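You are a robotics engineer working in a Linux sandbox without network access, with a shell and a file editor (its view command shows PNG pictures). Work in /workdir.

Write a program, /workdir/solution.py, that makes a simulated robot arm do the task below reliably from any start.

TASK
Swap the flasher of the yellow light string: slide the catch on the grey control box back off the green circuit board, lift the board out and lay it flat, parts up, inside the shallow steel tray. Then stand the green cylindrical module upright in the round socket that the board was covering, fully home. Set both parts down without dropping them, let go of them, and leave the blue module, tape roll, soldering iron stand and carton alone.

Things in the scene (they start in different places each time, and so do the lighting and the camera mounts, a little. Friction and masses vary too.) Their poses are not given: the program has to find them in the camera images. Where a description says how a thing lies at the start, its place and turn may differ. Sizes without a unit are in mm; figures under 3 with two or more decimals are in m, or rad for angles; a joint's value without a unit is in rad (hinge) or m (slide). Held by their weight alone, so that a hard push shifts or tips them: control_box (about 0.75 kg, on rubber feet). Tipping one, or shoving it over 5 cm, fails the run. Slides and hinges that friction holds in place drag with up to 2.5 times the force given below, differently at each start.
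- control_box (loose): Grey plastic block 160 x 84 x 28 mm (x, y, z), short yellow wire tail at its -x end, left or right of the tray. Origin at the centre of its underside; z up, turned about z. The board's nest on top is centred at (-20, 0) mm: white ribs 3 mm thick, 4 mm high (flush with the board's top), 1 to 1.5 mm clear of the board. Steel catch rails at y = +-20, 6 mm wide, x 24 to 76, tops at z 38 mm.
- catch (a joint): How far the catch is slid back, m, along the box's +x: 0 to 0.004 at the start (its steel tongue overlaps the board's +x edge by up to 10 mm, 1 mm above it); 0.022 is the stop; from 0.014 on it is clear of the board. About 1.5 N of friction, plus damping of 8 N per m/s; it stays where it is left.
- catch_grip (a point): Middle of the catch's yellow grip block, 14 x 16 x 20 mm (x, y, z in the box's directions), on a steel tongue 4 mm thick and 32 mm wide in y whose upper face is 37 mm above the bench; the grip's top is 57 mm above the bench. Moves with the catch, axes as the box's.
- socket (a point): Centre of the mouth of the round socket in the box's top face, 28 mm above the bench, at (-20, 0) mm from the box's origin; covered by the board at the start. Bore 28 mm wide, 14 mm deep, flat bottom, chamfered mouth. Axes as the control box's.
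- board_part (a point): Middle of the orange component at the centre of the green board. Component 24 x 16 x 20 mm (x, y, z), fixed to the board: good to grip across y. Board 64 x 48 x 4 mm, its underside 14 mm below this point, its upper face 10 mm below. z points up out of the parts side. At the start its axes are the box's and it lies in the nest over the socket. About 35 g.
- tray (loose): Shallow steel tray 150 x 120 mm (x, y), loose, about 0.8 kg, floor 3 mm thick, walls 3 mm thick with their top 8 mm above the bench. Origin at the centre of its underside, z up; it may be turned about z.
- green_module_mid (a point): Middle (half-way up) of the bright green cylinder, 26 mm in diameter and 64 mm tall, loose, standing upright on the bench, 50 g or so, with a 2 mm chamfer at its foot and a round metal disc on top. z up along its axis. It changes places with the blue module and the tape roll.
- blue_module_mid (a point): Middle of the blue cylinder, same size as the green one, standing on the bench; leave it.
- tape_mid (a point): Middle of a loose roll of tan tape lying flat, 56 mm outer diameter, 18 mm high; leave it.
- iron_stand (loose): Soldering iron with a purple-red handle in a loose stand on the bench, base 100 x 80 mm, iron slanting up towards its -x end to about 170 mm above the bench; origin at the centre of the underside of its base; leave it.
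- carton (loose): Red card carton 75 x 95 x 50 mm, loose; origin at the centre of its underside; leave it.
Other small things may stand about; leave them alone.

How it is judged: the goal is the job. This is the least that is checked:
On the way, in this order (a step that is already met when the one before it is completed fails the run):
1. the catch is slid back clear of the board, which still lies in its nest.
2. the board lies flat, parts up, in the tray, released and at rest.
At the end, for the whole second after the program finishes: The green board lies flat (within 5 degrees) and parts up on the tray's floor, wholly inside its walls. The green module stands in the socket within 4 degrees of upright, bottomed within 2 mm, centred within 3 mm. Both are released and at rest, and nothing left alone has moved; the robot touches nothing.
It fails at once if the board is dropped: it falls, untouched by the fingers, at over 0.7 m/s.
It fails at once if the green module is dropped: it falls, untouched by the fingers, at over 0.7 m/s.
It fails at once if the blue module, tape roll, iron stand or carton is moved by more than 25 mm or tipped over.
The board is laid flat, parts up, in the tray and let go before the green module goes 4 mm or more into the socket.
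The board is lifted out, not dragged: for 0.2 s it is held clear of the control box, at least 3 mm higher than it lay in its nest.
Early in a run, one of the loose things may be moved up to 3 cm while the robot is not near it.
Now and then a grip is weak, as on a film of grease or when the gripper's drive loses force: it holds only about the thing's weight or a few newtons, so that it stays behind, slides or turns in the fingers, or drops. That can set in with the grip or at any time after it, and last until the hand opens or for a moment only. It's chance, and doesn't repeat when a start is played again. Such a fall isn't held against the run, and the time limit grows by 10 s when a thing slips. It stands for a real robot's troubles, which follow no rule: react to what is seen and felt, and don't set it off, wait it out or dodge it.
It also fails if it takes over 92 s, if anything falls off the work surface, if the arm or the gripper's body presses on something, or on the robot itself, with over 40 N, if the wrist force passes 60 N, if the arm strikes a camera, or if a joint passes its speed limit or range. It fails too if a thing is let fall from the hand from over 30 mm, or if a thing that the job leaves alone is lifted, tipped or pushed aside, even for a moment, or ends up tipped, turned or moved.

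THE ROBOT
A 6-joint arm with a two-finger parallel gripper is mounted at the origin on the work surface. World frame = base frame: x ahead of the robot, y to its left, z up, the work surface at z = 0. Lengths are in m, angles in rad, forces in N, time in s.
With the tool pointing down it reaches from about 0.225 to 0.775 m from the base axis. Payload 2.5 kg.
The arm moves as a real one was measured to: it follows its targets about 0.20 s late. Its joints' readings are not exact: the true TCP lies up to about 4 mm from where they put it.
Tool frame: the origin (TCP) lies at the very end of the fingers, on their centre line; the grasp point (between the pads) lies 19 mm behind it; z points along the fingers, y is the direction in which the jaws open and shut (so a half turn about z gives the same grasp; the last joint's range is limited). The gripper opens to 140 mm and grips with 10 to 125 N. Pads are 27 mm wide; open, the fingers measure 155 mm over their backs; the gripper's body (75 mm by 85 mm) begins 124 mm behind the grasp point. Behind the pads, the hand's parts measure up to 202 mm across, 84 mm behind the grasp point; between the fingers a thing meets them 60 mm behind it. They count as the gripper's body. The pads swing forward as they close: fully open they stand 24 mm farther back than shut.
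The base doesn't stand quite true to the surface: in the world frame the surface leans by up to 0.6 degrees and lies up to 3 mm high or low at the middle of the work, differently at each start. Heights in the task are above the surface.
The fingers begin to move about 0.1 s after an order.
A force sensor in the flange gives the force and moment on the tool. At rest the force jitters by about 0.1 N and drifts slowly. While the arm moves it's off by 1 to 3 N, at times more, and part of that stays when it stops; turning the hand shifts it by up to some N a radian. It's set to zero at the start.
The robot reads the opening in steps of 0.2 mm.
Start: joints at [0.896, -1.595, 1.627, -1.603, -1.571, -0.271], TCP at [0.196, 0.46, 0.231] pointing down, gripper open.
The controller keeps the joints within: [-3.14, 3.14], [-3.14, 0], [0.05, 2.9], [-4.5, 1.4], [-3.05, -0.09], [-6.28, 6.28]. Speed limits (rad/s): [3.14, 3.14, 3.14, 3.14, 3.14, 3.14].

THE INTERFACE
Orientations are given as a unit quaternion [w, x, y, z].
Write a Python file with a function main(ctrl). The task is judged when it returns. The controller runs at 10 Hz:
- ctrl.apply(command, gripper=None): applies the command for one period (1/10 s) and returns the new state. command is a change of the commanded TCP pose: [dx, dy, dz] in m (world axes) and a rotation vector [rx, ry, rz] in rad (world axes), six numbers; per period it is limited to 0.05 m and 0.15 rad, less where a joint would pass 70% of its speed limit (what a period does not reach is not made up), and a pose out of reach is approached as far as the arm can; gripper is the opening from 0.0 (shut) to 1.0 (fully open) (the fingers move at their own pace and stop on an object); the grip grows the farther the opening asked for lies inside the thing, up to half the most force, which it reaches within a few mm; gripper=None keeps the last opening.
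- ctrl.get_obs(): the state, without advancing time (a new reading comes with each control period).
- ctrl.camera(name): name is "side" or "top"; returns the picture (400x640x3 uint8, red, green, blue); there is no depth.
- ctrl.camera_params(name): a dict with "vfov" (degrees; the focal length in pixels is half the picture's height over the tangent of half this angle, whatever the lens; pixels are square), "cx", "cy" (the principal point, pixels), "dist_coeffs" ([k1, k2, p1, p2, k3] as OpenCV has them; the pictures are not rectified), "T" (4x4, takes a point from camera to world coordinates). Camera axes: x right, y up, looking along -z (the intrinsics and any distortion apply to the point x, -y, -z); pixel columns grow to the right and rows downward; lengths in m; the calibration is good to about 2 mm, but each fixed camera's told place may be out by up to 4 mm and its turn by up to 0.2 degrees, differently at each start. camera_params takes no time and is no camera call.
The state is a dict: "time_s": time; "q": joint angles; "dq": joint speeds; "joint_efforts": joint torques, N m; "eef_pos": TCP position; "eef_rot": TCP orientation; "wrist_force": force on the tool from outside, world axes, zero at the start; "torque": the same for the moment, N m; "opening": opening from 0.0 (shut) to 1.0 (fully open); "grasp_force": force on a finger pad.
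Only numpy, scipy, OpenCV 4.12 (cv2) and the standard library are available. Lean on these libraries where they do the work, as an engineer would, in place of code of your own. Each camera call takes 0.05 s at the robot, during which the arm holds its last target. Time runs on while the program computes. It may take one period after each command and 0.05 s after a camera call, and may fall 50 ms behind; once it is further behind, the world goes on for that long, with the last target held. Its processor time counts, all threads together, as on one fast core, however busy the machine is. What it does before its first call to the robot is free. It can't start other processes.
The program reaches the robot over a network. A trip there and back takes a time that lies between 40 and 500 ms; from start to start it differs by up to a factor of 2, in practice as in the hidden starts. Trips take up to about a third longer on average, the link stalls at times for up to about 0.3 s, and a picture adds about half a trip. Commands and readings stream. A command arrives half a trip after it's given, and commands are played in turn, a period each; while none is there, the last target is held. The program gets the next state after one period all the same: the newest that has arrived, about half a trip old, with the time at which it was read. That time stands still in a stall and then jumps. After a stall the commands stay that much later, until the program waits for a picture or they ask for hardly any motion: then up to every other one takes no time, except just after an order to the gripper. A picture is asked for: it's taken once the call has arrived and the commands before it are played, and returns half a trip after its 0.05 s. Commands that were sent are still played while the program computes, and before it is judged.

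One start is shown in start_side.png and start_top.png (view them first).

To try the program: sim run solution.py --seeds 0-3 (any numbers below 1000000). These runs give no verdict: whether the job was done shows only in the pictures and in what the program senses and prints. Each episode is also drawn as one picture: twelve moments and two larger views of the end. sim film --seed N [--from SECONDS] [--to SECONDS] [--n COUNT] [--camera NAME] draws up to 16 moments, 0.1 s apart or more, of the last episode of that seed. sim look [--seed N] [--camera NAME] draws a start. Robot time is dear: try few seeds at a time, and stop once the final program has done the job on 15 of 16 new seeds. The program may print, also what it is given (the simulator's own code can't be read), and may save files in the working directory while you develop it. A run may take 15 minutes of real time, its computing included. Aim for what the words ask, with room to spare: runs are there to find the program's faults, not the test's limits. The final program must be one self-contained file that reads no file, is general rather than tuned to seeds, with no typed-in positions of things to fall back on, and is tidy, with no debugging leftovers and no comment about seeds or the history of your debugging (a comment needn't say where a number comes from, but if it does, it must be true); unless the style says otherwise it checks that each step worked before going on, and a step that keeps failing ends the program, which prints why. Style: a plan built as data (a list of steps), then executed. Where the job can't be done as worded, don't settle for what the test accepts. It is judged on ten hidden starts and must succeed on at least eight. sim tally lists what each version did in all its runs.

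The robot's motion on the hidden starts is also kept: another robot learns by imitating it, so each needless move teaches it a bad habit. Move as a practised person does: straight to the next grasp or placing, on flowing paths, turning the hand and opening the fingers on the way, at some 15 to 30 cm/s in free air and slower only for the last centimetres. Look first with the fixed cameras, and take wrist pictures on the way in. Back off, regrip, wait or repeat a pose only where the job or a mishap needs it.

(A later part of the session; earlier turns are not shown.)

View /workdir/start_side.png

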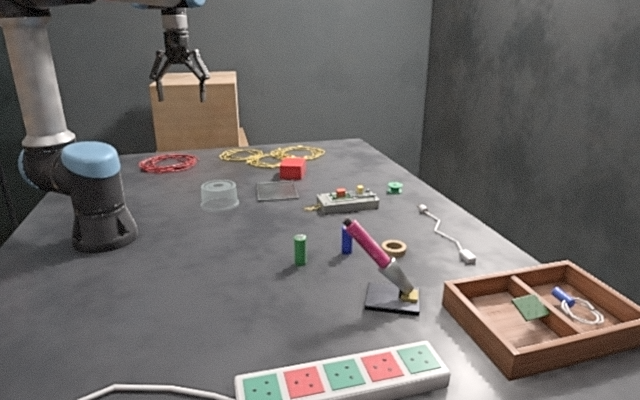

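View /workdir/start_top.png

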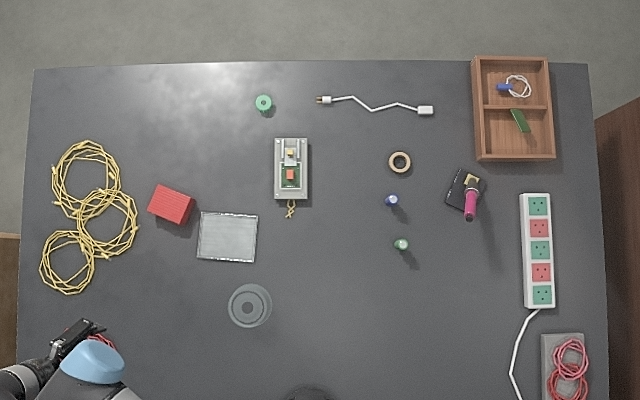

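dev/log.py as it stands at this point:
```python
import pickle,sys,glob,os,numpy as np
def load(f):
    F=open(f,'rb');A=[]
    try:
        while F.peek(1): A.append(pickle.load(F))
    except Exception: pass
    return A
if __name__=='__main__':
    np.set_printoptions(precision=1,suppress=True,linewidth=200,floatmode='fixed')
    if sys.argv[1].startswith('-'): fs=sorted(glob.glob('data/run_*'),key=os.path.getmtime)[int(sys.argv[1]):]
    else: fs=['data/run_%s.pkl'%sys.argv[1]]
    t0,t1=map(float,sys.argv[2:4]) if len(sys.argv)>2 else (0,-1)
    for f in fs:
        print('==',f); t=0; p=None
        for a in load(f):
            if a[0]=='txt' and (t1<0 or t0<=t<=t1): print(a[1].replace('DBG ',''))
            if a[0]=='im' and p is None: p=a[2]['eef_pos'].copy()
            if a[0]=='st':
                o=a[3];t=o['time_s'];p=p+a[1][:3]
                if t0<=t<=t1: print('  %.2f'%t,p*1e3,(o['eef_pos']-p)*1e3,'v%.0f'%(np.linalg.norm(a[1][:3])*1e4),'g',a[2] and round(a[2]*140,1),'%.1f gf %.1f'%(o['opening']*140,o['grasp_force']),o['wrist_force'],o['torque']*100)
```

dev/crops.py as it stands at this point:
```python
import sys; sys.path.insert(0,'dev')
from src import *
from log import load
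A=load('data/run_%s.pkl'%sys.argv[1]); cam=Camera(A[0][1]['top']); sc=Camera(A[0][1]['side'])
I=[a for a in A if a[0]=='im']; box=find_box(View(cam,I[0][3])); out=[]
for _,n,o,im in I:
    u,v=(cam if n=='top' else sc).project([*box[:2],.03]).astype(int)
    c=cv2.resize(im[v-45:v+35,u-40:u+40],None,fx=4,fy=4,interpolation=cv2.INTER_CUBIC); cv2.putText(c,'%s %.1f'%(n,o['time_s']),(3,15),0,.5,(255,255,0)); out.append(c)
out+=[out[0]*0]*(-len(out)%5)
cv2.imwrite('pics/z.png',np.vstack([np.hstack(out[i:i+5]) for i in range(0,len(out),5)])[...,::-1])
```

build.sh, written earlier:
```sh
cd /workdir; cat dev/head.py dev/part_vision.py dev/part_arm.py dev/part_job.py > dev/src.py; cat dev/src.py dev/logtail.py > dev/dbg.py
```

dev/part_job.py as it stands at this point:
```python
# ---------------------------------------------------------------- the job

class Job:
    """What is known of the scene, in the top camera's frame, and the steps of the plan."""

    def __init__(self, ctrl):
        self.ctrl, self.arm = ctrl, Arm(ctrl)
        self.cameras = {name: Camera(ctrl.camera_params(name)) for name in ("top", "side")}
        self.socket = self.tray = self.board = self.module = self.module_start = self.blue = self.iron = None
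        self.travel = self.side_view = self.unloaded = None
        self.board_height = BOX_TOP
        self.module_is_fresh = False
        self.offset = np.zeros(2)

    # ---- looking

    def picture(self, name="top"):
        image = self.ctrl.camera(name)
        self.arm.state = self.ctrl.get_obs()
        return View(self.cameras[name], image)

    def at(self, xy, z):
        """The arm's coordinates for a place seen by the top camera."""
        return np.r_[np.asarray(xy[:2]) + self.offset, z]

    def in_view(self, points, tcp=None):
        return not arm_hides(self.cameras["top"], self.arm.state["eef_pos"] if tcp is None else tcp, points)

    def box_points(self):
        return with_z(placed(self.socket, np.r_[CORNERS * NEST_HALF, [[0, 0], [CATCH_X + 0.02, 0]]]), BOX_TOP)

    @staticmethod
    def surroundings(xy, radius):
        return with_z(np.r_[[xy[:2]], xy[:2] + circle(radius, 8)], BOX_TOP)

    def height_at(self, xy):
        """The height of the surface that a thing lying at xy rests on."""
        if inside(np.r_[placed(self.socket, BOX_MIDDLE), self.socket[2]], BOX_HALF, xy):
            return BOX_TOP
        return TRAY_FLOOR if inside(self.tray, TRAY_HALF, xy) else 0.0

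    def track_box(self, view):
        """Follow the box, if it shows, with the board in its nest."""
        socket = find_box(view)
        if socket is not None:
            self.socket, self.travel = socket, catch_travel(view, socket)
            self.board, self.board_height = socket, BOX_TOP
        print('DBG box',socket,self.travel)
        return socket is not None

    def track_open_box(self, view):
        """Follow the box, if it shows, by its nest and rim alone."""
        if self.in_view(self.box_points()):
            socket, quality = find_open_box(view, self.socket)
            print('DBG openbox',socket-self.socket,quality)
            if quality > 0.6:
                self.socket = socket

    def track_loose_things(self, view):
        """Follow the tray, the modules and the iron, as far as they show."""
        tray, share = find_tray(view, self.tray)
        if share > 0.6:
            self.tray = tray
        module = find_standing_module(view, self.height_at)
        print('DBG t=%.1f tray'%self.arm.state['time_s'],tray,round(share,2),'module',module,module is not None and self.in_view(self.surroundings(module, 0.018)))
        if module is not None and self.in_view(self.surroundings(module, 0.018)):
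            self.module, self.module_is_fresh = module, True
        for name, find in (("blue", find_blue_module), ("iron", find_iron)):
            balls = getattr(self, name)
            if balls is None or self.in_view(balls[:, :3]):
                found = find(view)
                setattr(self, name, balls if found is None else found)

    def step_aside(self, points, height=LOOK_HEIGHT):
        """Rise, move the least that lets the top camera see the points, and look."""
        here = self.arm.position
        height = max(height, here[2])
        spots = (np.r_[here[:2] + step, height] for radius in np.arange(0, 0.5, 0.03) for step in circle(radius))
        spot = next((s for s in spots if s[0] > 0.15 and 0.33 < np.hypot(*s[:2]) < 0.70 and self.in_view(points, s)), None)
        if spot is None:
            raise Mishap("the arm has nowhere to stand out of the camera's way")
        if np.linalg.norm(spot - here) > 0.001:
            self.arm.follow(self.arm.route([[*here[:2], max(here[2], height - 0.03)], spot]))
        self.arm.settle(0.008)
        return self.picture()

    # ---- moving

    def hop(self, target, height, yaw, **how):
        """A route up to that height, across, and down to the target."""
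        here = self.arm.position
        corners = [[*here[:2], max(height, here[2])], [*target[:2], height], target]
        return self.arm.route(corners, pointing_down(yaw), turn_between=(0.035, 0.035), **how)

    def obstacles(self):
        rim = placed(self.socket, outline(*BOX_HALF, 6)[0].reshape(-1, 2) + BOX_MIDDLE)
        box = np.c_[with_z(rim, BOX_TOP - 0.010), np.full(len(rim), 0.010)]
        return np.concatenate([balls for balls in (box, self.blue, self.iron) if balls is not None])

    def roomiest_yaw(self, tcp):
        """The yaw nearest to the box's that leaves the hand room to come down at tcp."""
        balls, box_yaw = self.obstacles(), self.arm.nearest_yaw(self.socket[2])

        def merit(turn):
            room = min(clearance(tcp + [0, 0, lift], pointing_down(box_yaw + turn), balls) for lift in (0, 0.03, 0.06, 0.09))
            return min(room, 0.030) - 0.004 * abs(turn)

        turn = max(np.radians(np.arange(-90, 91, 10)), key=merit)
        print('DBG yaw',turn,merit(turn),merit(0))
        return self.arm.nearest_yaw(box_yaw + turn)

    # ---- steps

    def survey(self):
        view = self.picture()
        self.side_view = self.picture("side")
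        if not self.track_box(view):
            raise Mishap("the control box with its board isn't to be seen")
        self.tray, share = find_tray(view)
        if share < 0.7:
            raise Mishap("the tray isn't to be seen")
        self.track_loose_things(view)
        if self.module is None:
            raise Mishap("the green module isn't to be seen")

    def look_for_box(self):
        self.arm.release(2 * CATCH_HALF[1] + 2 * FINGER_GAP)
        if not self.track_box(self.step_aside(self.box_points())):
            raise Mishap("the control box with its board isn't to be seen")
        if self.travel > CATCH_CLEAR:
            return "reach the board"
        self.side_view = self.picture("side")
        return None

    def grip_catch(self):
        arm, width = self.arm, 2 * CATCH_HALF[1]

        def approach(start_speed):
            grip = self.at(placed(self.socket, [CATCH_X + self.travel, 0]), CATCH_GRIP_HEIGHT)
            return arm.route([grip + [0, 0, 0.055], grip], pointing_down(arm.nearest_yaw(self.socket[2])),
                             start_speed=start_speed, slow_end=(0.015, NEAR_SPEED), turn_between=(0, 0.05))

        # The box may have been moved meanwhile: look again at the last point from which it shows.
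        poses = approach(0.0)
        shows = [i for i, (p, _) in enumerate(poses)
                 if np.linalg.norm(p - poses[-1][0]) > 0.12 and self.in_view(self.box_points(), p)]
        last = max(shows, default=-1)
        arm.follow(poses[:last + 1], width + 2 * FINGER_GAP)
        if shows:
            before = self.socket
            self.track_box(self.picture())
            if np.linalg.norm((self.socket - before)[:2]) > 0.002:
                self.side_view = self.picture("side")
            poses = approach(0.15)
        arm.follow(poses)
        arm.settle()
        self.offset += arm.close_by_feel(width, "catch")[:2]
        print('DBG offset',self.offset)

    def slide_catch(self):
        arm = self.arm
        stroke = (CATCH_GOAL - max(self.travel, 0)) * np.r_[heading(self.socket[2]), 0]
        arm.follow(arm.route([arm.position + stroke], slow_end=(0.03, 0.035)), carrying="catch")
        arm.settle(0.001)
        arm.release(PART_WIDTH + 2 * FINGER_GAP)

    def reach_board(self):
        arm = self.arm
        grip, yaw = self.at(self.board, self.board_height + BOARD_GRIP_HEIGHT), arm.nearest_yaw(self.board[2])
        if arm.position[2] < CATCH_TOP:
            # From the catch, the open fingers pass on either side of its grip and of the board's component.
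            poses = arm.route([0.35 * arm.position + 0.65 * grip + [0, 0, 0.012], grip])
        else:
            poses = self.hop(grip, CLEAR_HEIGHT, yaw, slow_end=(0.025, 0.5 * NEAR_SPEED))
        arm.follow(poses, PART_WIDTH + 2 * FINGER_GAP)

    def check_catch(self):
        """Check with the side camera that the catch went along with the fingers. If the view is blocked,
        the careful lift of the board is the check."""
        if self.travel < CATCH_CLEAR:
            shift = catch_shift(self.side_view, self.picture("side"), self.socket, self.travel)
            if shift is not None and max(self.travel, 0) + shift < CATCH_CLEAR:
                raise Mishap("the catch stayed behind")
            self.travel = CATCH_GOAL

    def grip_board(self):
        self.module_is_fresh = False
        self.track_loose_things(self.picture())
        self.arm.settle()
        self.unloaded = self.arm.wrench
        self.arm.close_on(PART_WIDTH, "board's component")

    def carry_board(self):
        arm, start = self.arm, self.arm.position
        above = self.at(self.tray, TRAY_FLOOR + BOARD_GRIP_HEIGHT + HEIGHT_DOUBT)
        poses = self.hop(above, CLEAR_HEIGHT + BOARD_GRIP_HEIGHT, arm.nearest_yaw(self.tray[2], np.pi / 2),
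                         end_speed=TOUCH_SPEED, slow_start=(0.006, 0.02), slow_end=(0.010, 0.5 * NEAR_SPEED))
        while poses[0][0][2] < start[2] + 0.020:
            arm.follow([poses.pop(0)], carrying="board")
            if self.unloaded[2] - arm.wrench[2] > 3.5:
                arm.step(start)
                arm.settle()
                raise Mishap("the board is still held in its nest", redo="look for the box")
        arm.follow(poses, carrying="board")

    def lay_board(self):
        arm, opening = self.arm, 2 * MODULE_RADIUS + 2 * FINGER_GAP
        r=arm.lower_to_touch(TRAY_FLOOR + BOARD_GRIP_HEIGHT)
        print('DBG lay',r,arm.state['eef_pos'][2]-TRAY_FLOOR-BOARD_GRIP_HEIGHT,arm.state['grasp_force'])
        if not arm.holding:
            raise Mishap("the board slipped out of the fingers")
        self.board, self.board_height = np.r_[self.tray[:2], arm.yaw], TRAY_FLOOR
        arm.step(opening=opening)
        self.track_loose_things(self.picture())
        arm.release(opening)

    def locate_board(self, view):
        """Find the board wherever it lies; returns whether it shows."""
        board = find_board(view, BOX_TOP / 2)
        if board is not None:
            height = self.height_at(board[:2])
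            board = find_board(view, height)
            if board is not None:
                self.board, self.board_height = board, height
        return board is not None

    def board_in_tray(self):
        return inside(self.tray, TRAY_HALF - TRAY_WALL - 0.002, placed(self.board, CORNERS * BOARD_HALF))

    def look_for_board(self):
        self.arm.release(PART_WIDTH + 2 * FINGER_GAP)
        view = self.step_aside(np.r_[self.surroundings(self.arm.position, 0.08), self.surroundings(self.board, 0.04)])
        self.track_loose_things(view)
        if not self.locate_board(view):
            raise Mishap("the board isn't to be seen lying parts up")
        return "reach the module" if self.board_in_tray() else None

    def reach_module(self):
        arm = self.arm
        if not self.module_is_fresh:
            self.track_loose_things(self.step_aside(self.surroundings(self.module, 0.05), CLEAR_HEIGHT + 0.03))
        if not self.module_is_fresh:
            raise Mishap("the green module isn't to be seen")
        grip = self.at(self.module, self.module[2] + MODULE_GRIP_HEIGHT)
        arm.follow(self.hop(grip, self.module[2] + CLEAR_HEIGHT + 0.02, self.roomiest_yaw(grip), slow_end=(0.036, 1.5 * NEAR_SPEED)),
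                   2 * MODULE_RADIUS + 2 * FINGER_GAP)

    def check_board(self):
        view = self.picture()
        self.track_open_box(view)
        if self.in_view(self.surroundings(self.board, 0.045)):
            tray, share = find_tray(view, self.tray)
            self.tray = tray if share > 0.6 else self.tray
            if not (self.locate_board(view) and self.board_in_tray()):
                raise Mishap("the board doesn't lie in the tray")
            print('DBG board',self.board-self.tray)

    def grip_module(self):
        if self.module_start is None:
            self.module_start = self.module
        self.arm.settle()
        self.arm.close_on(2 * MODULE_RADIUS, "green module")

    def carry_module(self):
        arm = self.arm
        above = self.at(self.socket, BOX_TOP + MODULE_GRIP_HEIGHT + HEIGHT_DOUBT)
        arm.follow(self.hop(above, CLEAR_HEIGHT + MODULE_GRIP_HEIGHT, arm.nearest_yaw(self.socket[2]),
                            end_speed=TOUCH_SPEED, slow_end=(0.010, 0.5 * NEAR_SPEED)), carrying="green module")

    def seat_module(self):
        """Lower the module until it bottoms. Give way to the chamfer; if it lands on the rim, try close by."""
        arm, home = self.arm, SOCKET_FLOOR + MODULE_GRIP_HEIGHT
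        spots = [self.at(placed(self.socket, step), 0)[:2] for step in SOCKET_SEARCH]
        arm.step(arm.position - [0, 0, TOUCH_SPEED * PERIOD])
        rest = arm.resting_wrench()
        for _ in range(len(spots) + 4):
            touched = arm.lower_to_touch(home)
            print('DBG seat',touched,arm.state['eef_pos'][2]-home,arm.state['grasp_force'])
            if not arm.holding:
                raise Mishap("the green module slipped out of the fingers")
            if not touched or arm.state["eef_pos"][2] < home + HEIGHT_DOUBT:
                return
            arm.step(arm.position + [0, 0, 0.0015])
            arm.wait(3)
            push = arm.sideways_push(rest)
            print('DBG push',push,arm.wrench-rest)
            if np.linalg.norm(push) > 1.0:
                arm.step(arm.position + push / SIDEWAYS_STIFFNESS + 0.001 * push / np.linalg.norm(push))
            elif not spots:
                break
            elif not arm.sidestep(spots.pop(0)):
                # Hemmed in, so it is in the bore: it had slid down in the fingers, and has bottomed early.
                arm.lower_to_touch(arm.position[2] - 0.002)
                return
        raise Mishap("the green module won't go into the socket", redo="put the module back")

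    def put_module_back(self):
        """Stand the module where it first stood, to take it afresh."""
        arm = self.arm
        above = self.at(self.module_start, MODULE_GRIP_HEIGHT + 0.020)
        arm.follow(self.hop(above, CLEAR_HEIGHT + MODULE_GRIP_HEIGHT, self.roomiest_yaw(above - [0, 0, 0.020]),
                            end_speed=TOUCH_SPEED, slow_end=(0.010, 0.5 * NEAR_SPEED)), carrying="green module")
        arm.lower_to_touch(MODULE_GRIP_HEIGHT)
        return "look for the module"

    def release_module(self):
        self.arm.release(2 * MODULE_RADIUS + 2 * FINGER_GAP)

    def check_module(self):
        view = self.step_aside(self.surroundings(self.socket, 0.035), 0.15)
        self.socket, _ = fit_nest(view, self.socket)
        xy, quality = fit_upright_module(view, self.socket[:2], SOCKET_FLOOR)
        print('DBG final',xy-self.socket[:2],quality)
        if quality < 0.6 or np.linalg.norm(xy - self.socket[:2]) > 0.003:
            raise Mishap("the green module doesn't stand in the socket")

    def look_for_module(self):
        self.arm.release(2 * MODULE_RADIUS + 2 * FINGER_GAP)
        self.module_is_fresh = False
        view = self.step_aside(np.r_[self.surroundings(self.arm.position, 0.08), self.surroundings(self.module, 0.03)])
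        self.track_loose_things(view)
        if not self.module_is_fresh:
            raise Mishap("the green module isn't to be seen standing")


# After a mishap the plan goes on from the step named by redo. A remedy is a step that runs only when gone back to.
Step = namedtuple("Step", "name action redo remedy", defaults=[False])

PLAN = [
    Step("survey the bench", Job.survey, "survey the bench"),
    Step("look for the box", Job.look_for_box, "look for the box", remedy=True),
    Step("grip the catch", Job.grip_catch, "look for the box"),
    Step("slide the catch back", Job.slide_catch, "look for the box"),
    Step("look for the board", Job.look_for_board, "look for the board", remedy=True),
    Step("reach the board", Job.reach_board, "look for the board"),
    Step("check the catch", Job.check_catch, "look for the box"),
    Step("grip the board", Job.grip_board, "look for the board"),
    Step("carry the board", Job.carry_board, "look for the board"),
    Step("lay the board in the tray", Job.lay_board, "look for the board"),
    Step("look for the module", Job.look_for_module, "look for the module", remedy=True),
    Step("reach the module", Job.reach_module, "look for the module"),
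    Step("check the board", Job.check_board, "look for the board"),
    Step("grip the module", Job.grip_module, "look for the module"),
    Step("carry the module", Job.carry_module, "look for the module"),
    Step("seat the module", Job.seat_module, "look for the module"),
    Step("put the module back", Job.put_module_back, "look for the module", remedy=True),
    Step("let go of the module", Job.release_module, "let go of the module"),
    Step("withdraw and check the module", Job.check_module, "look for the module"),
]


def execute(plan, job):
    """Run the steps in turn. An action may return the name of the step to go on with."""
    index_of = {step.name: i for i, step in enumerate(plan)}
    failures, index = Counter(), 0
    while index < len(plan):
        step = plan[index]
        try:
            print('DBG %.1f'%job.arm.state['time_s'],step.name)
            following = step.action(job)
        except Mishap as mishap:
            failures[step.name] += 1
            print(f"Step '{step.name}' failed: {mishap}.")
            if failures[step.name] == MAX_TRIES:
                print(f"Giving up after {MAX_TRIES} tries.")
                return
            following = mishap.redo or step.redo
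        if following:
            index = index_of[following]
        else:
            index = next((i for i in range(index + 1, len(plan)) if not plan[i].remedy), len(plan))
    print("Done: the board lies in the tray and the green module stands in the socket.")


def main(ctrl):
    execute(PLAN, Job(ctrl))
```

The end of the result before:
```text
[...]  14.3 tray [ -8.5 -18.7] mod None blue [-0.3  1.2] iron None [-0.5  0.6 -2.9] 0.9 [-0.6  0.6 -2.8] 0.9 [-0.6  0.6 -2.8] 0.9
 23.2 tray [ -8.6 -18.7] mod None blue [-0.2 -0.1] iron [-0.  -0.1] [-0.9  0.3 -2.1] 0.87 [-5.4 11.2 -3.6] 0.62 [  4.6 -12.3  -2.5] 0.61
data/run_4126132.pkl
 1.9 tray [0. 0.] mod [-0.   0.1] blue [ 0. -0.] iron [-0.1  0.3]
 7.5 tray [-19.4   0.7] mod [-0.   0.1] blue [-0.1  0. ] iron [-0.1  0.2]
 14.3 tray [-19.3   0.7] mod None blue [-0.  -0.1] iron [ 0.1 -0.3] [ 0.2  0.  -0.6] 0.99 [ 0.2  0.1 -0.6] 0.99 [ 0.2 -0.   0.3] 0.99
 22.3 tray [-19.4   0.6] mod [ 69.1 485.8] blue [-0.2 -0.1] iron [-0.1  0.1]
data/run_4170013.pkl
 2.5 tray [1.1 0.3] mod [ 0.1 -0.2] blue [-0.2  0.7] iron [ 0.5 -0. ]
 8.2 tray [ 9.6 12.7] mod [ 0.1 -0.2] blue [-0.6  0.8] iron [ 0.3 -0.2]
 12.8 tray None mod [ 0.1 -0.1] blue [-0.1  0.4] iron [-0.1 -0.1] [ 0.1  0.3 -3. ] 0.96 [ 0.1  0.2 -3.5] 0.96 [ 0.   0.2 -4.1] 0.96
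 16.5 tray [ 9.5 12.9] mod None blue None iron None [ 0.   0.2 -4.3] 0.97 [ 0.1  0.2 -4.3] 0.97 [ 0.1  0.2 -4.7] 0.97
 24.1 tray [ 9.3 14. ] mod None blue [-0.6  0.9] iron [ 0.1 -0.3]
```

```bash
cd /workdir; sed -i 's/if quality > 0.6:/if quality > 0.75:/' dev/part_job.py; sh dev/build.sh; sim run dev/dbg.py --seeds 4-9 | grep -v drawn; python3 dev/log.py -6 | grep -v -E '^feel|^[0-9.]+ (check|grip|carry|reach|slide|lay|let|survey|seat)'
```

```text
seed 4: ran (25.02 s, 0.37 s of it while the program computed)
  peaks (forces smoothed over 0.04 s; joint_speed as a share of its limit): {'wrist_N': 21.04, 'joint_speed': 0.26}
  printed:
    /workdir/data/run_4095891.pkl
    Done: the board lies in the tray and the green module stands in the socket.
seed 5: ran (23.6 s, 0.23 s of it while the program computed)
  peaks (forces smoothed over 0.04 s; joint_speed as a share of its limit): {'wrist_N': 20.22, 'joint_speed': 0.23}
  printed:
    /workdir/data/run_4109007.pkl
    Done: the board lies in the tray and the green module stands in the socket.
seed 6: ran (23.61 s, 0.33 s of it while the program computed)
  peaks (forces smoothed over 0.04 s; joint_speed as a share of its limit): {'wrist_N': 28.52, 'joint_speed': 0.46}
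  printed:
    /workdir/data/run_4473475.pkl
    Done: the board lies in the tray and the green module stands in the socket.
seed 7: ran (22.86 s, 0.37 s of it while the program computed)
  peaks (forces smoothed over 0.04 s; joint_speed as a share of its limit): {'wrist_N': 21.32, 'joint_speed': 0.23}
  printed:
    /workdir/data/run_3934438.pkl
    Done: the board lies in the tray and the green module stands in the socket.
seed 8: ran (25.17 s, 0.29 s of it while the program computed)
  peaks (forces smoothed over 0.04 s; joint_speed as a share of its limit): {'wrist_N': 26.17, 'joint_speed': 0.18}
  printed:
    /workdir/data/run_4369308.pkl
    Done: the board lies in the tray and the green module stands in the socket.
seed 9: ran (38.25 s, 0.43 s of it while the program computed)
  peaks (forces smoothed over 0.04 s; joint_speed as a share of its limit): {'wrist_N': 23.48, 'joint_speed': 0.2}
  printed:
    /workdir/data/run_4180206.pkl
    Step 'carry the board' failed: the board is still held in its nest.
    Step 'carry the board' failed: the board is still held in its nest.
    Step 'carry the board' failed: the board is still held in its nest.
    Step 'carry the board' failed: the board is still held in its nest.
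    Giving up after 4 tries.
6 run
== data/run_3934438.pkl
box [0.4262 0.269  6.0383] 0.0008125000000000001
t=0.2 tray [0.6217 0.0783 2.8098] 1.0 module [ 0.5149 -0.1482  0.    ] True
box [0.4262 0.269  6.038 ] 0.00075
offset [0.0007 0.0028]
catch_shift -0.004 0.0099 0.84 0.0199 0.86
t=7.0 tray [0.6217 0.0783 2.8094] 1.0 module [ 0.5377 -0.1402  0.    ] True
lay True -0.0004456022019354369 20.091798305511475
t=11.8 tray [0.6227 0.0744 2.7793] 0.39 module [ 0.5375 -0.1403  0.    ] False
yaw 0.0 0.03 0.03
bore [0. 0.]
openbox [-0.     -0.0001 -0.0002] 0.97021824
board [ 0.0001  0.0006 -0.0101]
seat True 0.00261445066115093 19.28019516170025
20.2 withdraw and check the module
final [ 0.0006 -0.0007] 0.7630741332970723
Done: the board lies in the tray and the green module stands in the socket.
== data/run_4473475.pkl
box [ 0.4729 -0.0758  6.1711] 0.0039375
t=0.3 tray [0.5167 0.1389 2.4424] 1.0 module [ 0.4373 -0.2664  0.    ] True
box [ 0.4729 -0.0758  6.1712] 0.0038125
offset [0.0002 0.0019]
catch_shift 0.0014 0.0076 0.97 0.0154 0.94
t=7.5 tray [0.4989 0.1295 2.4438] 1.0 module [ 0.4373 -0.2663  0.    ] True
lay True -0.00015039648061020844 20.270562171936035
t=12.0 tray [0.5003 0.128  2.4294] 0.5 module [ 0.4373 -0.2664  0.    ] True
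yaw 0.0 0.03 0.03
bore [0. 0.]
openbox [ 0.0002 -0.0006  0.0003] 0.8518651
board [ 0.0002 -0.0024 -0.0189]
seat True -7.823502241317837e-05 22.05374076962471
20.8 withdraw and check the module
final [ 0.0003 -0.0002] 0.7693322532301363
Done: the board lies in the tray and the green module stands in the socket.
== data/run_4109007.pkl
box [0.5522 0.2065 6.0809] 0.00175
t=0.4 tray [ 0.5848 -0.0093  1.2098] 1.0 module [ 0.3782 -0.2421  0.    ] True
box [0.5522 0.2065 6.0823] 0.00175
offset [0. 0.]
catch_shift -0.0015 0.0071 0.96 0.0182 0.96
t=7.4 tray [ 0.6035 -0.0224  1.2086] 1.0 module [ 0.3782 -0.2422  0.    ] True
lay True -0.0024460415943922155 20.347739160060883
t=12.2 tray [ 0.5736 -0.0061  1.0719] 0.45 module [ 0.3782 -0.2421  0.    ] True
yaw 0.0 0.03 0.03
bore [0. 0.]
openbox [-0.     -0.0001 -0.002 ] 1.0213817
board [-0.0004 -0.      1.5691]
seat True 0.004733620256727418 17.979852743446827
20.8 withdraw and check the module
final [ 0.0001 -0.0006] 0.803287668423617
Done: the board lies in the tray and the green module stands in the socket.
== data/run_4095891.pkl
box [0.6205 0.0515 5.8994] 0.002
t=0.2 tray [0.5002 0.324  2.4309] 1.0 module [ 0.546  -0.2366  0.    ] True
box [0.6206 0.0514 5.8993] 0.00175
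offset [0.0011 0.0027]
catch_shift -0.0 0.0038 0.98 0.0177 0.97
t=7.8 tray [0.4915 0.34   2.4248] 1.0 module [ 0.5459 -0.2366  0.    ] True
lay True -0.0002889439033386572 19.8361936211586
t=12.6 tray [0.4959 0.3441 2.3552] 0.38 module [ 0.5459 -0.2366  0.    ] True
yaw 0.0 0.03 0.03
bore [0. 0.]
openbox [-0.0006 -0.0006 -0.0075] 0.907453
board [ 0.0011 -0.0021 -0.0131]
seat True -0.0006396420469768627 19.84757512807846
22.2 withdraw and check the module
final [ 0.001 -0.   ] 0.7512678515580972
Done: the board lies in the tray and the green module stands in the socket.
== data/run_4369308.pkl
box [0.5801 0.1048 0.2575] 0.001
t=0.3 tray [0.4875 0.2649 2.0781] 1.0 module [ 0.4735 -0.2226  0.    ] True
box [0.5802 0.1048 0.262 ] 0.0011250000000000001
offset [-0.0004  0.0016]
catch_shift 0.0003 -0.0027 0.99 0.0201 0.98
t=7.8 tray [0.5044 0.2707 2.0895] 0.79 module [ 0.4739 -0.2225  0.    ] True
lay True -0.0004393142620215569 19.140175580978394
t=12.6 tray [0.5077 0.2676 2.1257] 0.44 module [ 0.4735 -0.2226  0.    ] True
yaw 0.0 0.03 0.03
bore [0. 0.]
openbox [ 0.001  -0.0004 -0.0033] 0.85526425
board [ 0.0032  0.0022 -1.554 ]
seat True -8.82664102169195e-05 19.35891129076481
22.3 withdraw and check the module
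final [ 0.0005 -0.0001] 0.7270412025557955
Done: the board lies in the tray and the green module stands in the socket.
== data/run_4180206.pkl
box [0.631  0.1232 0.2489] 0.002875
t=0.2 tray [ 0.6655 -0.0921  1.5568] 1.0 module [ 0.6072 -0.2503  0.    ] True
box [0.631  0.1231 0.2521] 0.003125
offset [0. 0.]
catch_shift -0.011 0.0013 0.99 0.0154 0.98
t=7.3 tray [ 0.6532 -0.0732  1.5507] 0.75 module [ 0.6071 -0.2504  0.    ] True
Step 'carry the board' failed: the board is still held in its nest.
8.7 look for the box
box [0.646  0.1266 0.2466] 0.0028125
box [0.646  0.1267 0.247 ] 0.0028125
offset [-0.0001  0.0006]
catch_shift -0.0111 0.0009 0.98 0.0168 0.97
t=16.5 tray [ 0.6531 -0.0734  1.5546] 0.7 module [ 0.6071 -0.2503  0.    ] True
Step 'carry the board' failed: the board is still held in its nest.
18.7 look for the box
box [0.6599 0.1301 0.2426] 0.00425
box [0.6599 0.1301 0.2407] 0.00425
offset [-0.0002  0.0009]
catch_shift -0.0107 0.0008 0.98 0.0157 0.98
t=26.5 tray [ 0.6536 -0.0747  1.5563] 0.71 module [ 0.6072 -0.2503  0.    ] True
Step 'carry the board' failed: the board is still held in its nest.
27.8 look for the box
box [0.6742 0.1338 0.2435] 0.0044375000000000005
box [0.6743 0.1339 0.2431] 0.004375
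offset [-0.0001  0.0004]
catch_shift -0.0108 0.0008 0.98 0.0148 0.98
t=35.4 tray [ 0.6523 -0.0761  1.5609] 0.73 module [ 0.6072 -0.2503  0.    ] True
Step 'carry the board' failed: the board is still held in its nest.
Giving up after 4 tries.
```

```bash
cd /workdir; python3 dev/log.py 4180206 3 9.2; python3 dev/log.py 4180206 13 18.7; python3 dev/crops.py 4180206
```

View /workdir/pics/z.png

```text
== data/run_4180206.pkl
  3.05 [670.8 148.4 102.4] [-46.2  31.1  15.8] v219 g None 36.0 gf 0.0 [-2.2 -3.1  0.1] [ 0.6 -4.4  5.5]
  3.15 [681.5 141.5  92.6] [-37.0  25.1  19.8] v161 g None 36.0 gf 0.0 [-2.2 -2.0 -0.4] [-0.8 -7.5  5.1]
  3.25 [686.6 138.1  81.0] [-25.0  17.0  24.2] v131 g None 36.0 gf 0.0 [-1.6 -2.7 -0.1] [ -4.7 -12.1   5.9]
  3.35 [687.3 137.6  68.0] [-13.2   9.0  28.0] v130 g None 36.0 gf 0.0 [-1.8 -3.2  1.0] [ -4.8 -12.3   5.3]
  3.44 [687.3 137.6  60.2] [-6.1  4.2 26.0] v79 g None 36.0 gf 0.0 [-2.1 -2.6 -0.2] [ -4.6 -11.0   5.8]
  3.54 [687.3 137.6  54.6] [-2.4  1.6 20.4] v56 g None 36.0 gf 0.0 [-2.3 -3.3 -0.3] [-1.5 -7.4  5.1]
  3.64 [687.3 137.6  49.0] [-0.9  0.6 16.6] v56 g None 36.0 gf 0.0 [-2.2 -2.4 -0.5] [-1.5 -4.0  6.5]
  3.75 [687.3 137.6  46.0] [-0.3  0.2 11.9] v30 g None 36.0 gf 0.0 [-2.5 -2.7 -0.3] [ 1.4 -4.7  6.0]
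  3.85 [687.3 137.6  46.0] [-0.1  0.1  6.2] v0 g None 36.0 gf 0.0 [-2.2 -2.8 -0.3] [ 0.2 -2.9  5.1]
  3.95 [687.3 137.6  46.0] [-0.1  0.0  2.5] v0 g None 36.0 gf 0.0 [-2.3 -2.5 -0.4] [ 1.0 -2.6  5.7]
  4.05 [687.3 137.6  46.0] [-0.1  0.0  0.9] v0 g None 36.0 gf 0.0 [-2.2 -1.8 -0.3] [-0.4 -3.2  5.0]
  4.15 [687.3 137.6  46.0] [-0.0 -0.0  0.4] v0 g 33.5 36.0 gf 0.0 [-2.0 -1.9 -0.1] [ 0.0 -3.2  6.0]
feel 36.0 -0.01
  4.25 [687.3 137.6  46.0] [-0.0  0.1  0.1] v0 g 31.0 33.6 gf 0.0 [-2.3 -2.3 -0.2] [ 0.6 -3.0  5.1]
feel 33.6 -0.03
  4.35 [687.3 137.6  46.0] [-0.0  0.0  0.0] v0 g 28.5 31.2 gf 0.0 [-2.0 -2.2 -0.1] [ 0.8 -2.5  5.2]
feel 31.2 -0.04
  4.45 [687.3 137.6  46.0] [0.0 0.0 0.0] v0 g 26.0 28.9 gf 0.0 [-2.2 -2.2  0.0] [ 0.3 -1.9  5.6]
feel 28.9 -0.03
  4.55 [687.3 137.6  46.0] [0.0 0.1 0.0] v0 g 23.5 26.3 gf 0.0 [-2.1 -1.9  0.1] [ 0.9 -2.8  5.7]
feel 26.3 -0.04
  4.65 [687.3 137.6  46.0] [0.0 0.0 0.0] v0 g 21.0 23.9 gf 0.0 [-2.1 -2.1 -0.0] [ 1.3 -3.6  5.5]
feel 23.9 -0.05
  4.75 [687.3 137.6  46.0] [ 0.0  0.0 -0.0] v0 g 18.5 21.3 gf 0.0 [-2.2 -1.9 -0.1] [ 1.0 -3.0  5.6]
feel 21.3 -0.04
  4.85 [687.3 137.6  46.0] [ 0.0  0.0 -0.0] v0 g 16.0 18.7 gf 0.0 [-2.2 -2.1 -0.2] [ 0.8 -2.9  4.6]
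feel 18.7 -0.04
  4.94 [687.3 137.6  46.0] [0.0 0.0 0.0] v0 g 16.0 16.5 gf 0.0 [-2.2 -2.0 -0.0] [ 0.6 -2.3  6.3]
feel 16.5 -0.03
  5.05 [687.3 137.6  46.0] [0.0 0.1 0.0] v0 g 14.3 15.9 gf 0.4 [-2.5 -1.3  0.1] [28.0  5.0  5.2]
  5.14 [687.3 137.6  46.0] [0.0 0.2 0.1] v0 g 14.3 14.9 gf 15.0 [-3.2 -1.1  1.5] [27.8 29.4  4.9]
offset [0. 0.]
5.1 slide the catch back
  5.25 [689.4 138.2  46.0] [-2.1 -0.4  0.1] v21 g None 14.9 gf 16.6 [-2.8 -1.3  1.0] [28.4 17.0  5.6]
  5.34 [692.3 138.9  46.0] [-4.9 -1.0  0.0] v30 g None 14.9 gf 16.6 [-5.6 -2.2  1.5] [ 10.7 113.2   5.2]
  5.45 [695.3 139.7  46.0] [-6.6 -1.6 -0.0] v30 g None 14.9 gf 16.6 [-5.4 -2.8  1.7] [-18.7 106.5   4.7]
  5.55 [698.2 140.4  46.0] [-7.2 -1.9  0.0] v30 g None 14.9 gf 16.6 [-5.1 -3.3  1.8] [-23.8 102.5   5.9]
  5.65 [701.1 141.2  46.0] [-7.5 -1.9  0.0] v30 g None 14.9 gf 16.6 [-5.7 -3.4  1.7] [-24.3 101.0   6.7]
  5.75 [703.2 141.7  46.0] [-6.7 -1.8  0.0] v21 g None 14.9 gf 16.6 [-5.3 -3.5  1.8] [-26.2 100.4   6.7]
  5.85 [703.2 141.7  46.0] [-4.0 -1.0 -0.0] v0 g None 14.9 gf 16.6 [-5.6 -3.0  1.2] [-24.4  98.0   7.0]
  5.95 [703.2 141.7  46.0] [-1.9 -0.5 -0.0] v0 g None 14.9 gf 16.6 [-5.3 -3.1  1.9] [-24.8  96.4   6.1]
  6.05 [703.2 141.7  46.0] [-0.9 -0.3 -0.0] v0 g None 14.9 gf 16.6 [-5.4 -2.8  1.6] [-25.9  99.3   5.8]
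  6.15 [703.2 141.7  46.0] [-0.5 -0.1  0.0] v0 g 36.0 14.9 gf 16.6 [-5.6 -3.2  1.9] [-28.3  99.7   7.2]
  6.25 [703.2 141.7  46.0] [-0.2 -0.0  0.0] v0 g 36.0 20.9 gf 0.0 [-3.0 -2.4 -0.7] [0.6 3.4 5.9]
  6.35 [703.2 141.7  46.0] [-0.0  0.0  0.0] v0 g 36.0 35.8 gf 0.0 [-2.5 -2.8 -0.3] [ 2.2 -3.9  6.9]
6.3 reach the board
  6.45 [700.1 140.9  46.6] [ 3.1  0.8 -0.6] v32 g 36.0 36.0 gf 0.0 [-2.5 -2.6 -0.4] [ 1.3 -3.8  7.1]
  6.55 [690.9 138.6  48.2] [11.8  3.0 -2.1] v96 g None 36.0 gf 0.0 [-2.2 -2.4 -0.2] [ 1.1 -6.5  5.9]
  6.65 [675.5 134.6  50.7] [24.4  6.3 -4.3] v161 g None 36.0 gf 0.0 [-1.8 -1.8 -0.4] [ 3.4 -9.3  5.8]
  6.75 [656.1 129.6  51.0] [36.8  9.4 -3.3] v201 g None 36.0 gf 0.0 [-1.2 -2.2 -1.1] [  2.2 -12.3   5.1]
  6.85 [642.0 126.0  46.2] [38.8  9.8  3.3] v153 g None 36.0 gf 0.0 [-1.3 -2.3 -0.2] [  3.3 -11.2   6.4]
  6.95 [633.8 123.8  41.6] [31.7  7.9  8.3] v96 g None 36.0 gf 0.0 [-2.0 -2.6  0.3] [-0.4 -1.5  5.9]
  7.05 [631.1 123.1  40.0] [20.3  5.1  7.5] v32 g None 36.0 gf 0.0 [-2.2 -2.2  0.0] [-0.9  3.7  5.9]
7.0 check the catch
catch_shift -0.011 0.0013 0.99 0.0154 0.98
7.2 grip the board
t=7.3 tray [ 0.6532 -0.0732  1.5507] 0.75 module [ 0.6071 -0.2504  0.    ] True
  7.42 [631.1 123.1  40.0] [0.8 0.2 0.4] v0 g None 36.0 gf 0.0 [-2.3 -2.4 -0.3] [ 0.8 -1.2  5.8]
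  7.53 [631.1 123.1  40.0] [0.3 0.1 0.1] v0 g 30.0 36.0 gf 0.0 [-1.9 -2.6 -0.3] [ 0.4 -2.2  6.3]
  7.62 [631.1 123.1  40.0] [0.1 0.1 0.0] v0 g 24.0 30.6 gf 0.0 [-2.0 -2.2 -0.1] [ 1.6 -3.7  5.4]
  7.72 [631.1 123.1  40.0] [ 0.0  0.0 -0.0] v0 g 18.0 24.7 gf 0.0 [-1.9 -2.6 -0.2] [ 1.3 -3.0  6.0]
  7.83 [631.1 123.1  40.0] [ 0.0  0.0 -0.0] v0 g 14.3 18.7 gf 0.0 [-2.0 -2.4 -0.1] [ 2.3 -2.2  6.1]
  7.92 [631.1 123.1  40.0] [0.1 0.0 0.1] v0 g 14.3 14.9 gf 15.3 [-1.9 -2.4  0.2] [-1.1 -2.2  5.8]
7.9 carry the board
  8.03 [631.1 123.1  41.0] [ 0.1  0.0 -0.9] v10 g None 14.9 gf 16.7 [-2.2 -2.2  0.7] [ 1.0 -2.5  6.1]
  8.12 [631.1 123.1  42.9] [-0.0  0.0 -2.7] v19 g None 14.9 gf 16.7 [-2.1 -2.6 -0.7] [-0.2 -3.3  5.5]
  8.22 [631.1 123.1  44.8] [-0.0 -0.0 -3.9] v19 g None 14.9 gf 16.7 [-2.1 -2.3 -0.6] [ 1.4 -2.7  5.3]
  8.32 [631.1 123.1  47.3] [-0.3  0.0 -5.3] v25 g None 14.9 gf 16.3 [-1.9 -2.6 -6.2] [ 0.2 -9.9  5.6]
  8.43 [631.1 123.1  40.0] [-0.4  0.0  3.5] v73 g None 14.9 gf 16.3 [-2.1 -2.3 -6.2] [ 0.1 -0.4  6.7]
  8.53 [631.1 123.1  40.0] [-0.3 -0.0  4.0] v0 g None 14.9 gf 16.5 [-3.4 -2.9 -3.2] [-8.3 33.8  6.1]
  8.62 [631.1 123.1  40.0] [-0.0  0.1  2.2] v0 g None 14.9 gf 17.0 [-2.8 -2.5  2.4] [0.3 2.9 5.9]
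  8.72 [631.1 123.1  40.0] [0.3 0.0 1.3] v0 g None 14.9 gf 17.2 [-3.0 -2.2  4.7] [0.6 3.9 5.7]
Step 'carry the board' failed: the board is still held in its nest.
8.7 look for the box
  8.82 [631.1 123.1  40.0] [ 0.3 -0.0  0.8] v0 g 36.0 14.9 gf 17.2 [-3.0 -2.3  4.9] [0.6 5.1 5.7]
  8.93 [631.1 123.1  40.0] [0.2 0.0 0.5] v0 g 36.0 22.9 gf 0.0 [-2.2 -2.4 -0.4] [-0.5 -0.4  6.8]
  9.03 [631.1 123.1  40.0] [0.0 0.0 0.1] v0 g 36.0 36.0 gf 0.0 [-2.2 -2.4 -0.4] [ 0.8 -2.9  6.2]
  9.12 [631.1 123.1  43.4] [-0.0  0.0 -3.4] v34 g None 36.0 gf 0.0 [-2.0 -2.5 -0.0] [ 1.5 -3.0  5.8]
== data/run_4180206.pkl
  13.00 [702.1 140.8  46.0] [-0.1  0.0  1.1] v0 g None 36.0 gf 0.0 [-2.4 -2.6 -0.1] [ 1.8 -3.2  6.5]
  13.10 [702.1 140.8  46.0] [-0.0 -0.0  0.4] v0 g 33.5 36.0 gf 0.0 [-2.3 -2.4 -0.2] [ 1.6 -3.2  6.7]
feel 36.0 0.00
  13.20 [702.1 140.8  46.0] [0.0 0.0 0.1] v0 g 31.0 33.8 gf 0.0 [-2.3 -2.6  0.1] [ 1.3 -3.2  6.6]
feel 33.8 0.01
  13.30 [702.1 140.8  46.0] [-0.0 -0.0  0.0] v0 g 28.5 31.2 gf 0.0 [-2.3 -2.7 -0.0] [ 1.3 -2.6  8.1]
feel 31.2 0.01
  13.40 [702.1 140.8  46.0] [-0.0  0.0 -0.0] v0 g 26.0 28.9 gf 0.0 [-2.4 -2.8 -0.1] [ 1.0 -2.6  6.6]
feel 28.9 0.02
  13.50 [702.1 140.8  46.0] [0.0 0.0 0.0] v0 g 23.5 26.3 gf 0.0 [-2.2 -2.9 -0.2] [ 2.0 -3.3  7.1]
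feel 26.3 -0.01
  13.60 [702.1 140.8  46.0] [-0.0 -0.0 -0.0] v0 g 21.0 23.9 gf 0.0 [-2.3 -2.8  0.0] [ 1.2 -2.2  6.5]
feel 23.9 0.01
  13.62 [702.1 140.8  46.0] [ 0.0 -0.0 -0.0] v0 g 18.5 23.5 gf 0.0 [-2.4 -2.9  0.1] [ 2.4 -3.2  6.5]
  13.80 [702.1 140.8  46.0] [ 0.0  0.0 -0.0] v0 g None 18.7 gf 0.0 [-2.4 -2.7  0.1] [ 1.1 -2.7  6.8]
feel 18.7 0.02
  13.89 [702.1 140.8  46.0] [0.0 0.0 0.0] v0 g 16.0 18.5 gf 0.0 [-2.3 -2.9 -0.1] [ 0.5 -3.0  5.6]
feel 18.5 0.03
  13.99 [702.1 140.8  46.0] [ 0.0 -0.0  0.0] v0 g 16.0 16.5 gf 0.8 [-2.4 -1.0  0.3] [57.1  4.1  6.1]
feel 16.5 -1.61
  14.09 [701.9 141.4  46.0] [ 0.1 -0.3 -0.0] v6 g 16.5 16.1 gf 0.8 [-2.7 -1.1  0.0] [52.4 10.7  7.1]
  14.20 [701.9 141.4  46.0] [ 0.1 -0.3  0.0] v0 g 14.3 16.5 gf 0.1 [-2.4 -2.8 -0.3] [ 4.9 -3.4  6.1]
  14.30 [701.9 141.4  46.0] [ 0.0 -0.1 -0.0] v0 g 14.3 14.9 gf 15.5 [-3.2 -2.3  1.0] [ 6.9 27.2  8.1]
offset [-0.0001  0.0006]
14.3 slide the catch back
  14.40 [704.0 141.9  46.0] [-2.1 -0.6  0.0] v22 g None 14.9 gf 16.5 [-2.3 -2.8  0.4] [-2.7  6.9  9.7]
  14.49 [707.0 142.7  46.0] [-4.9 -1.3  0.1] v31 g None 14.9 gf 16.6 [-5.3 -3.6  1.4] [-30.8 103.1   9.8]
  14.60 [710.0 143.4  46.0] [-6.7 -1.7 -0.0] v31 g None 14.9 gf 16.6 [-5.8 -3.6  1.8] [-34.2 114.9   9.7]
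  14.70 [713.0 144.2  46.0] [-7.3 -1.9  0.0] v31 g None 14.9 gf 16.6 [-5.2 -3.4  1.6] [-26.3  99.5   7.5]
  14.80 [716.0 144.9  46.0] [-7.6 -1.9  0.0] v31 g None 14.9 gf 16.6 [-5.7 -3.3  1.4] [-27.3  99.8   6.6]
  14.90 [718.1 145.5  46.0] [-6.8 -1.8  0.0] v22 g None 14.9 gf 16.6 [-5.3 -3.2  2.0] [-26.7 100.7   6.0]
  15.00 [718.1 145.5  46.0] [-4.0 -1.0 -0.0] v0 g None 14.9 gf 16.6 [-5.2 -3.0  2.1] [-25.8  98.9   6.3]
  15.10 [718.1 145.5  46.0] [-1.9 -0.5 -0.0] v0 g None 14.9 gf 16.6 [-5.3 -2.7  1.6] [-26.1  97.4   6.4]
  15.20 [718.1 145.5  46.0] [-0.9 -0.2 -0.0] v0 g None 14.9 gf 16.6 [-5.5 -3.2  1.8] [-26.1 100.0   5.6]
  15.29 [718.1 145.5  46.0] [-0.5 -0.1 -0.0] v0 g 36.0 14.9 gf 16.6 [-5.4 -3.2  1.6] [-26.8  99.9   6.5]
  15.40 [718.1 145.5  46.0] [-0.2 -0.1 -0.0] v0 g 36.0 20.9 gf 0.0 [-2.8 -2.4 -0.5] [1.2 3.6 7.5]
  15.49 [718.1 145.5  46.0] [-0.0 -0.0  0.0] v0 g 36.0 35.8 gf 0.0 [-2.5 -2.5 -0.3] [ 1.8 -2.8  6.7]
15.5 reach the board
  15.60 [715.0 144.7  46.6] [ 3.1  0.8 -0.6] v32 g 36.0 36.0 gf 0.0 [-2.3 -2.3 -0.2] [ 1.1 -3.1  5.8]
  15.70 [705.8 142.4  48.2] [11.9  2.9 -2.1] v96 g None 36.0 gf 0.0 [-2.3 -2.6 -0.4] [ 1.3 -5.5  6.6]
  15.80 [690.4 138.5  50.7] [24.4  6.1 -4.3] v161 g None 36.0 gf 0.0 [-1.8 -2.4 -0.1] [  1.8 -11.0   6.0]
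  15.90 [670.9 133.6  51.0] [36.9  9.3 -3.3] v201 g None 36.0 gf 0.0 [-1.2 -2.9 -0.7] [  2.9 -13.3   6.1]
  16.00 [656.8 130.0  46.2] [38.8  9.7  3.3] v153 g None 36.0 gf 0.0 [-1.7 -2.0  0.1] [  2.9 -10.7   6.2]
  16.10 [648.6 127.9  41.6] [31.8  7.8  8.3] v96 g None 36.0 gf 0.0 [-1.9 -1.4  0.0] [ 0.9 -2.4  5.9]
  16.20 [645.9 127.2  40.0] [20.4  5.0  7.5] v32 g None 36.0 gf 0.0 [-2.8 -2.6  0.0] [-0.6  3.4  6.0]
16.2 check the catch
catch_shift -0.0111 0.0009 0.98 0.0168 0.97
16.3 grip the board
t=16.5 tray [ 0.6531 -0.0734  1.5546] 0.7 module [ 0.6071 -0.2503  0.    ] True
  16.62 [645.9 127.2  40.0] [0.5 0.1 0.2] v0 g None 36.0 gf 0.0 [-2.0 -2.9 -0.3] [ 0.9 -2.3  6.8]
  16.73 [645.9 127.2  40.0] [0.2 0.0 0.1] v0 g 30.0 36.0 gf 0.0 [-2.1 -2.8 -0.4] [ 1.7 -2.7  6.6]
  16.82 [645.9 127.2  40.0] [ 0.1  0.0 -0.0] v0 g 24.0 30.6 gf 0.0 [-2.0 -2.6 -0.4] [ 1.4 -3.4  5.8]
  16.93 [645.9 127.2  40.0] [ 0.0  0.0 -0.0] v0 g 18.0 24.7 gf 0.0 [-2.1 -2.5 -0.2] [ 2.1 -2.5  5.9]
  17.02 [645.9 127.2  40.0] [ 0.0  0.0 -0.0] v0 g 14.3 19.1 gf 0.0 [-2.3 -2.7 -0.3] [ 1.6 -3.0  6.4]
  17.09 [645.9 127.2  40.0] [ 0.0  0.0 -0.0] v0 g 14.3 17.1 gf 0.0 [-2.1 -2.8 -0.2] [ 0.6 -2.3  7.3]
  17.23 [645.9 127.2  40.0] [0.1 0.0 0.1] v0 g 14.3 14.9 gf 16.8 [-1.9 -2.8  0.6] [ 2.1 -2.0  6.2]
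17.2 carry the board
  17.32 [645.9 127.2  41.0] [ 0.1  0.0 -0.9] v10 g None 14.9 gf 16.8 [-2.0 -2.8  0.4] [ 0.5 -3.6  7.2]
  17.43 [645.9 127.2  42.9] [ 0.0  0.0 -2.8] v19 g None 14.9 gf 16.8 [-2.0 -2.7 -0.5] [-0.1 -2.1  5.9]
  17.52 [645.9 127.2  44.9] [-0.1  0.0 -4.3] v19 g None 14.9 gf 16.8 [-2.1 -2.8 -0.6] [ 0.4 -2.2  6.4]
  17.62 [645.9 127.2  47.4] [-0.1  0.0 -5.6] v25 g None 14.9 gf 16.5 [-1.5 -2.5 -4.5] [ 1.5 -8.6  6.0]
  17.73 [645.9 127.2  40.0] [-0.4  0.0  3.1] v74 g None 14.9 gf 16.4 [-1.5 -2.2 -5.6] [ 0.2 -3.1  6.3]
  17.82 [645.9 127.2  40.0] [0.1 0.0 4.8] v0 g None 14.9 gf 16.7 [-2.4 -2.3  0.2] [ 0.5 -1.6  6.3]
  17.92 [645.9 127.2  40.0] [0.1 0.0 3.0] v0 g None 15.9 gf 2.4 [-2.7 -2.6 -0.5] [ 1.5 -1.9  6.2]
  18.02 [645.9 127.2  40.0] [0.5 0.0 2.0] v0 g None 14.9 gf 17.0 [-4.3 -2.4 13.3] [ 0.5 65.4  7.0]
  18.12 [645.9 127.2  40.0] [0.7 0.0 1.9] v0 g None 14.9 gf 17.5 [-8.2 -3.1 19.9] [-12.1 197.4   7.6]
  18.23 [645.9 127.2  40.0] [0.7 0.0 1.9] v0 g None 14.9 gf 17.6 [-9.4 -2.9 21.5] [-15.7 230.1   7.3]
  18.32 [645.9 127.2  40.0] [ 0.7 -0.0  1.9] v0 g None 14.9 gf 17.7 [-9.7 -3.1 21.9] [-17.8 242.0   7.7]
  18.42 [645.9 127.2  40.0] [0.7 0.0 1.9] v0 g None 14.9 gf 17.7 [-9.6 -3.0 22.1] [-18.0 244.8   7.9]
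  18.52 [645.9 127.2  40.0] [0.7 0.0 1.9] v0 g None 14.9 gf 17.7 [-9.7 -3.2 22.2] [-18.1 247.3   7.4]
  18.62 [645.9 127.2  40.0] [0.7 0.0 1.9] v0 g None 14.9 gf 17.7 [-9.9 -3.4 22.2] [-18.6 247.4   7.7]
```

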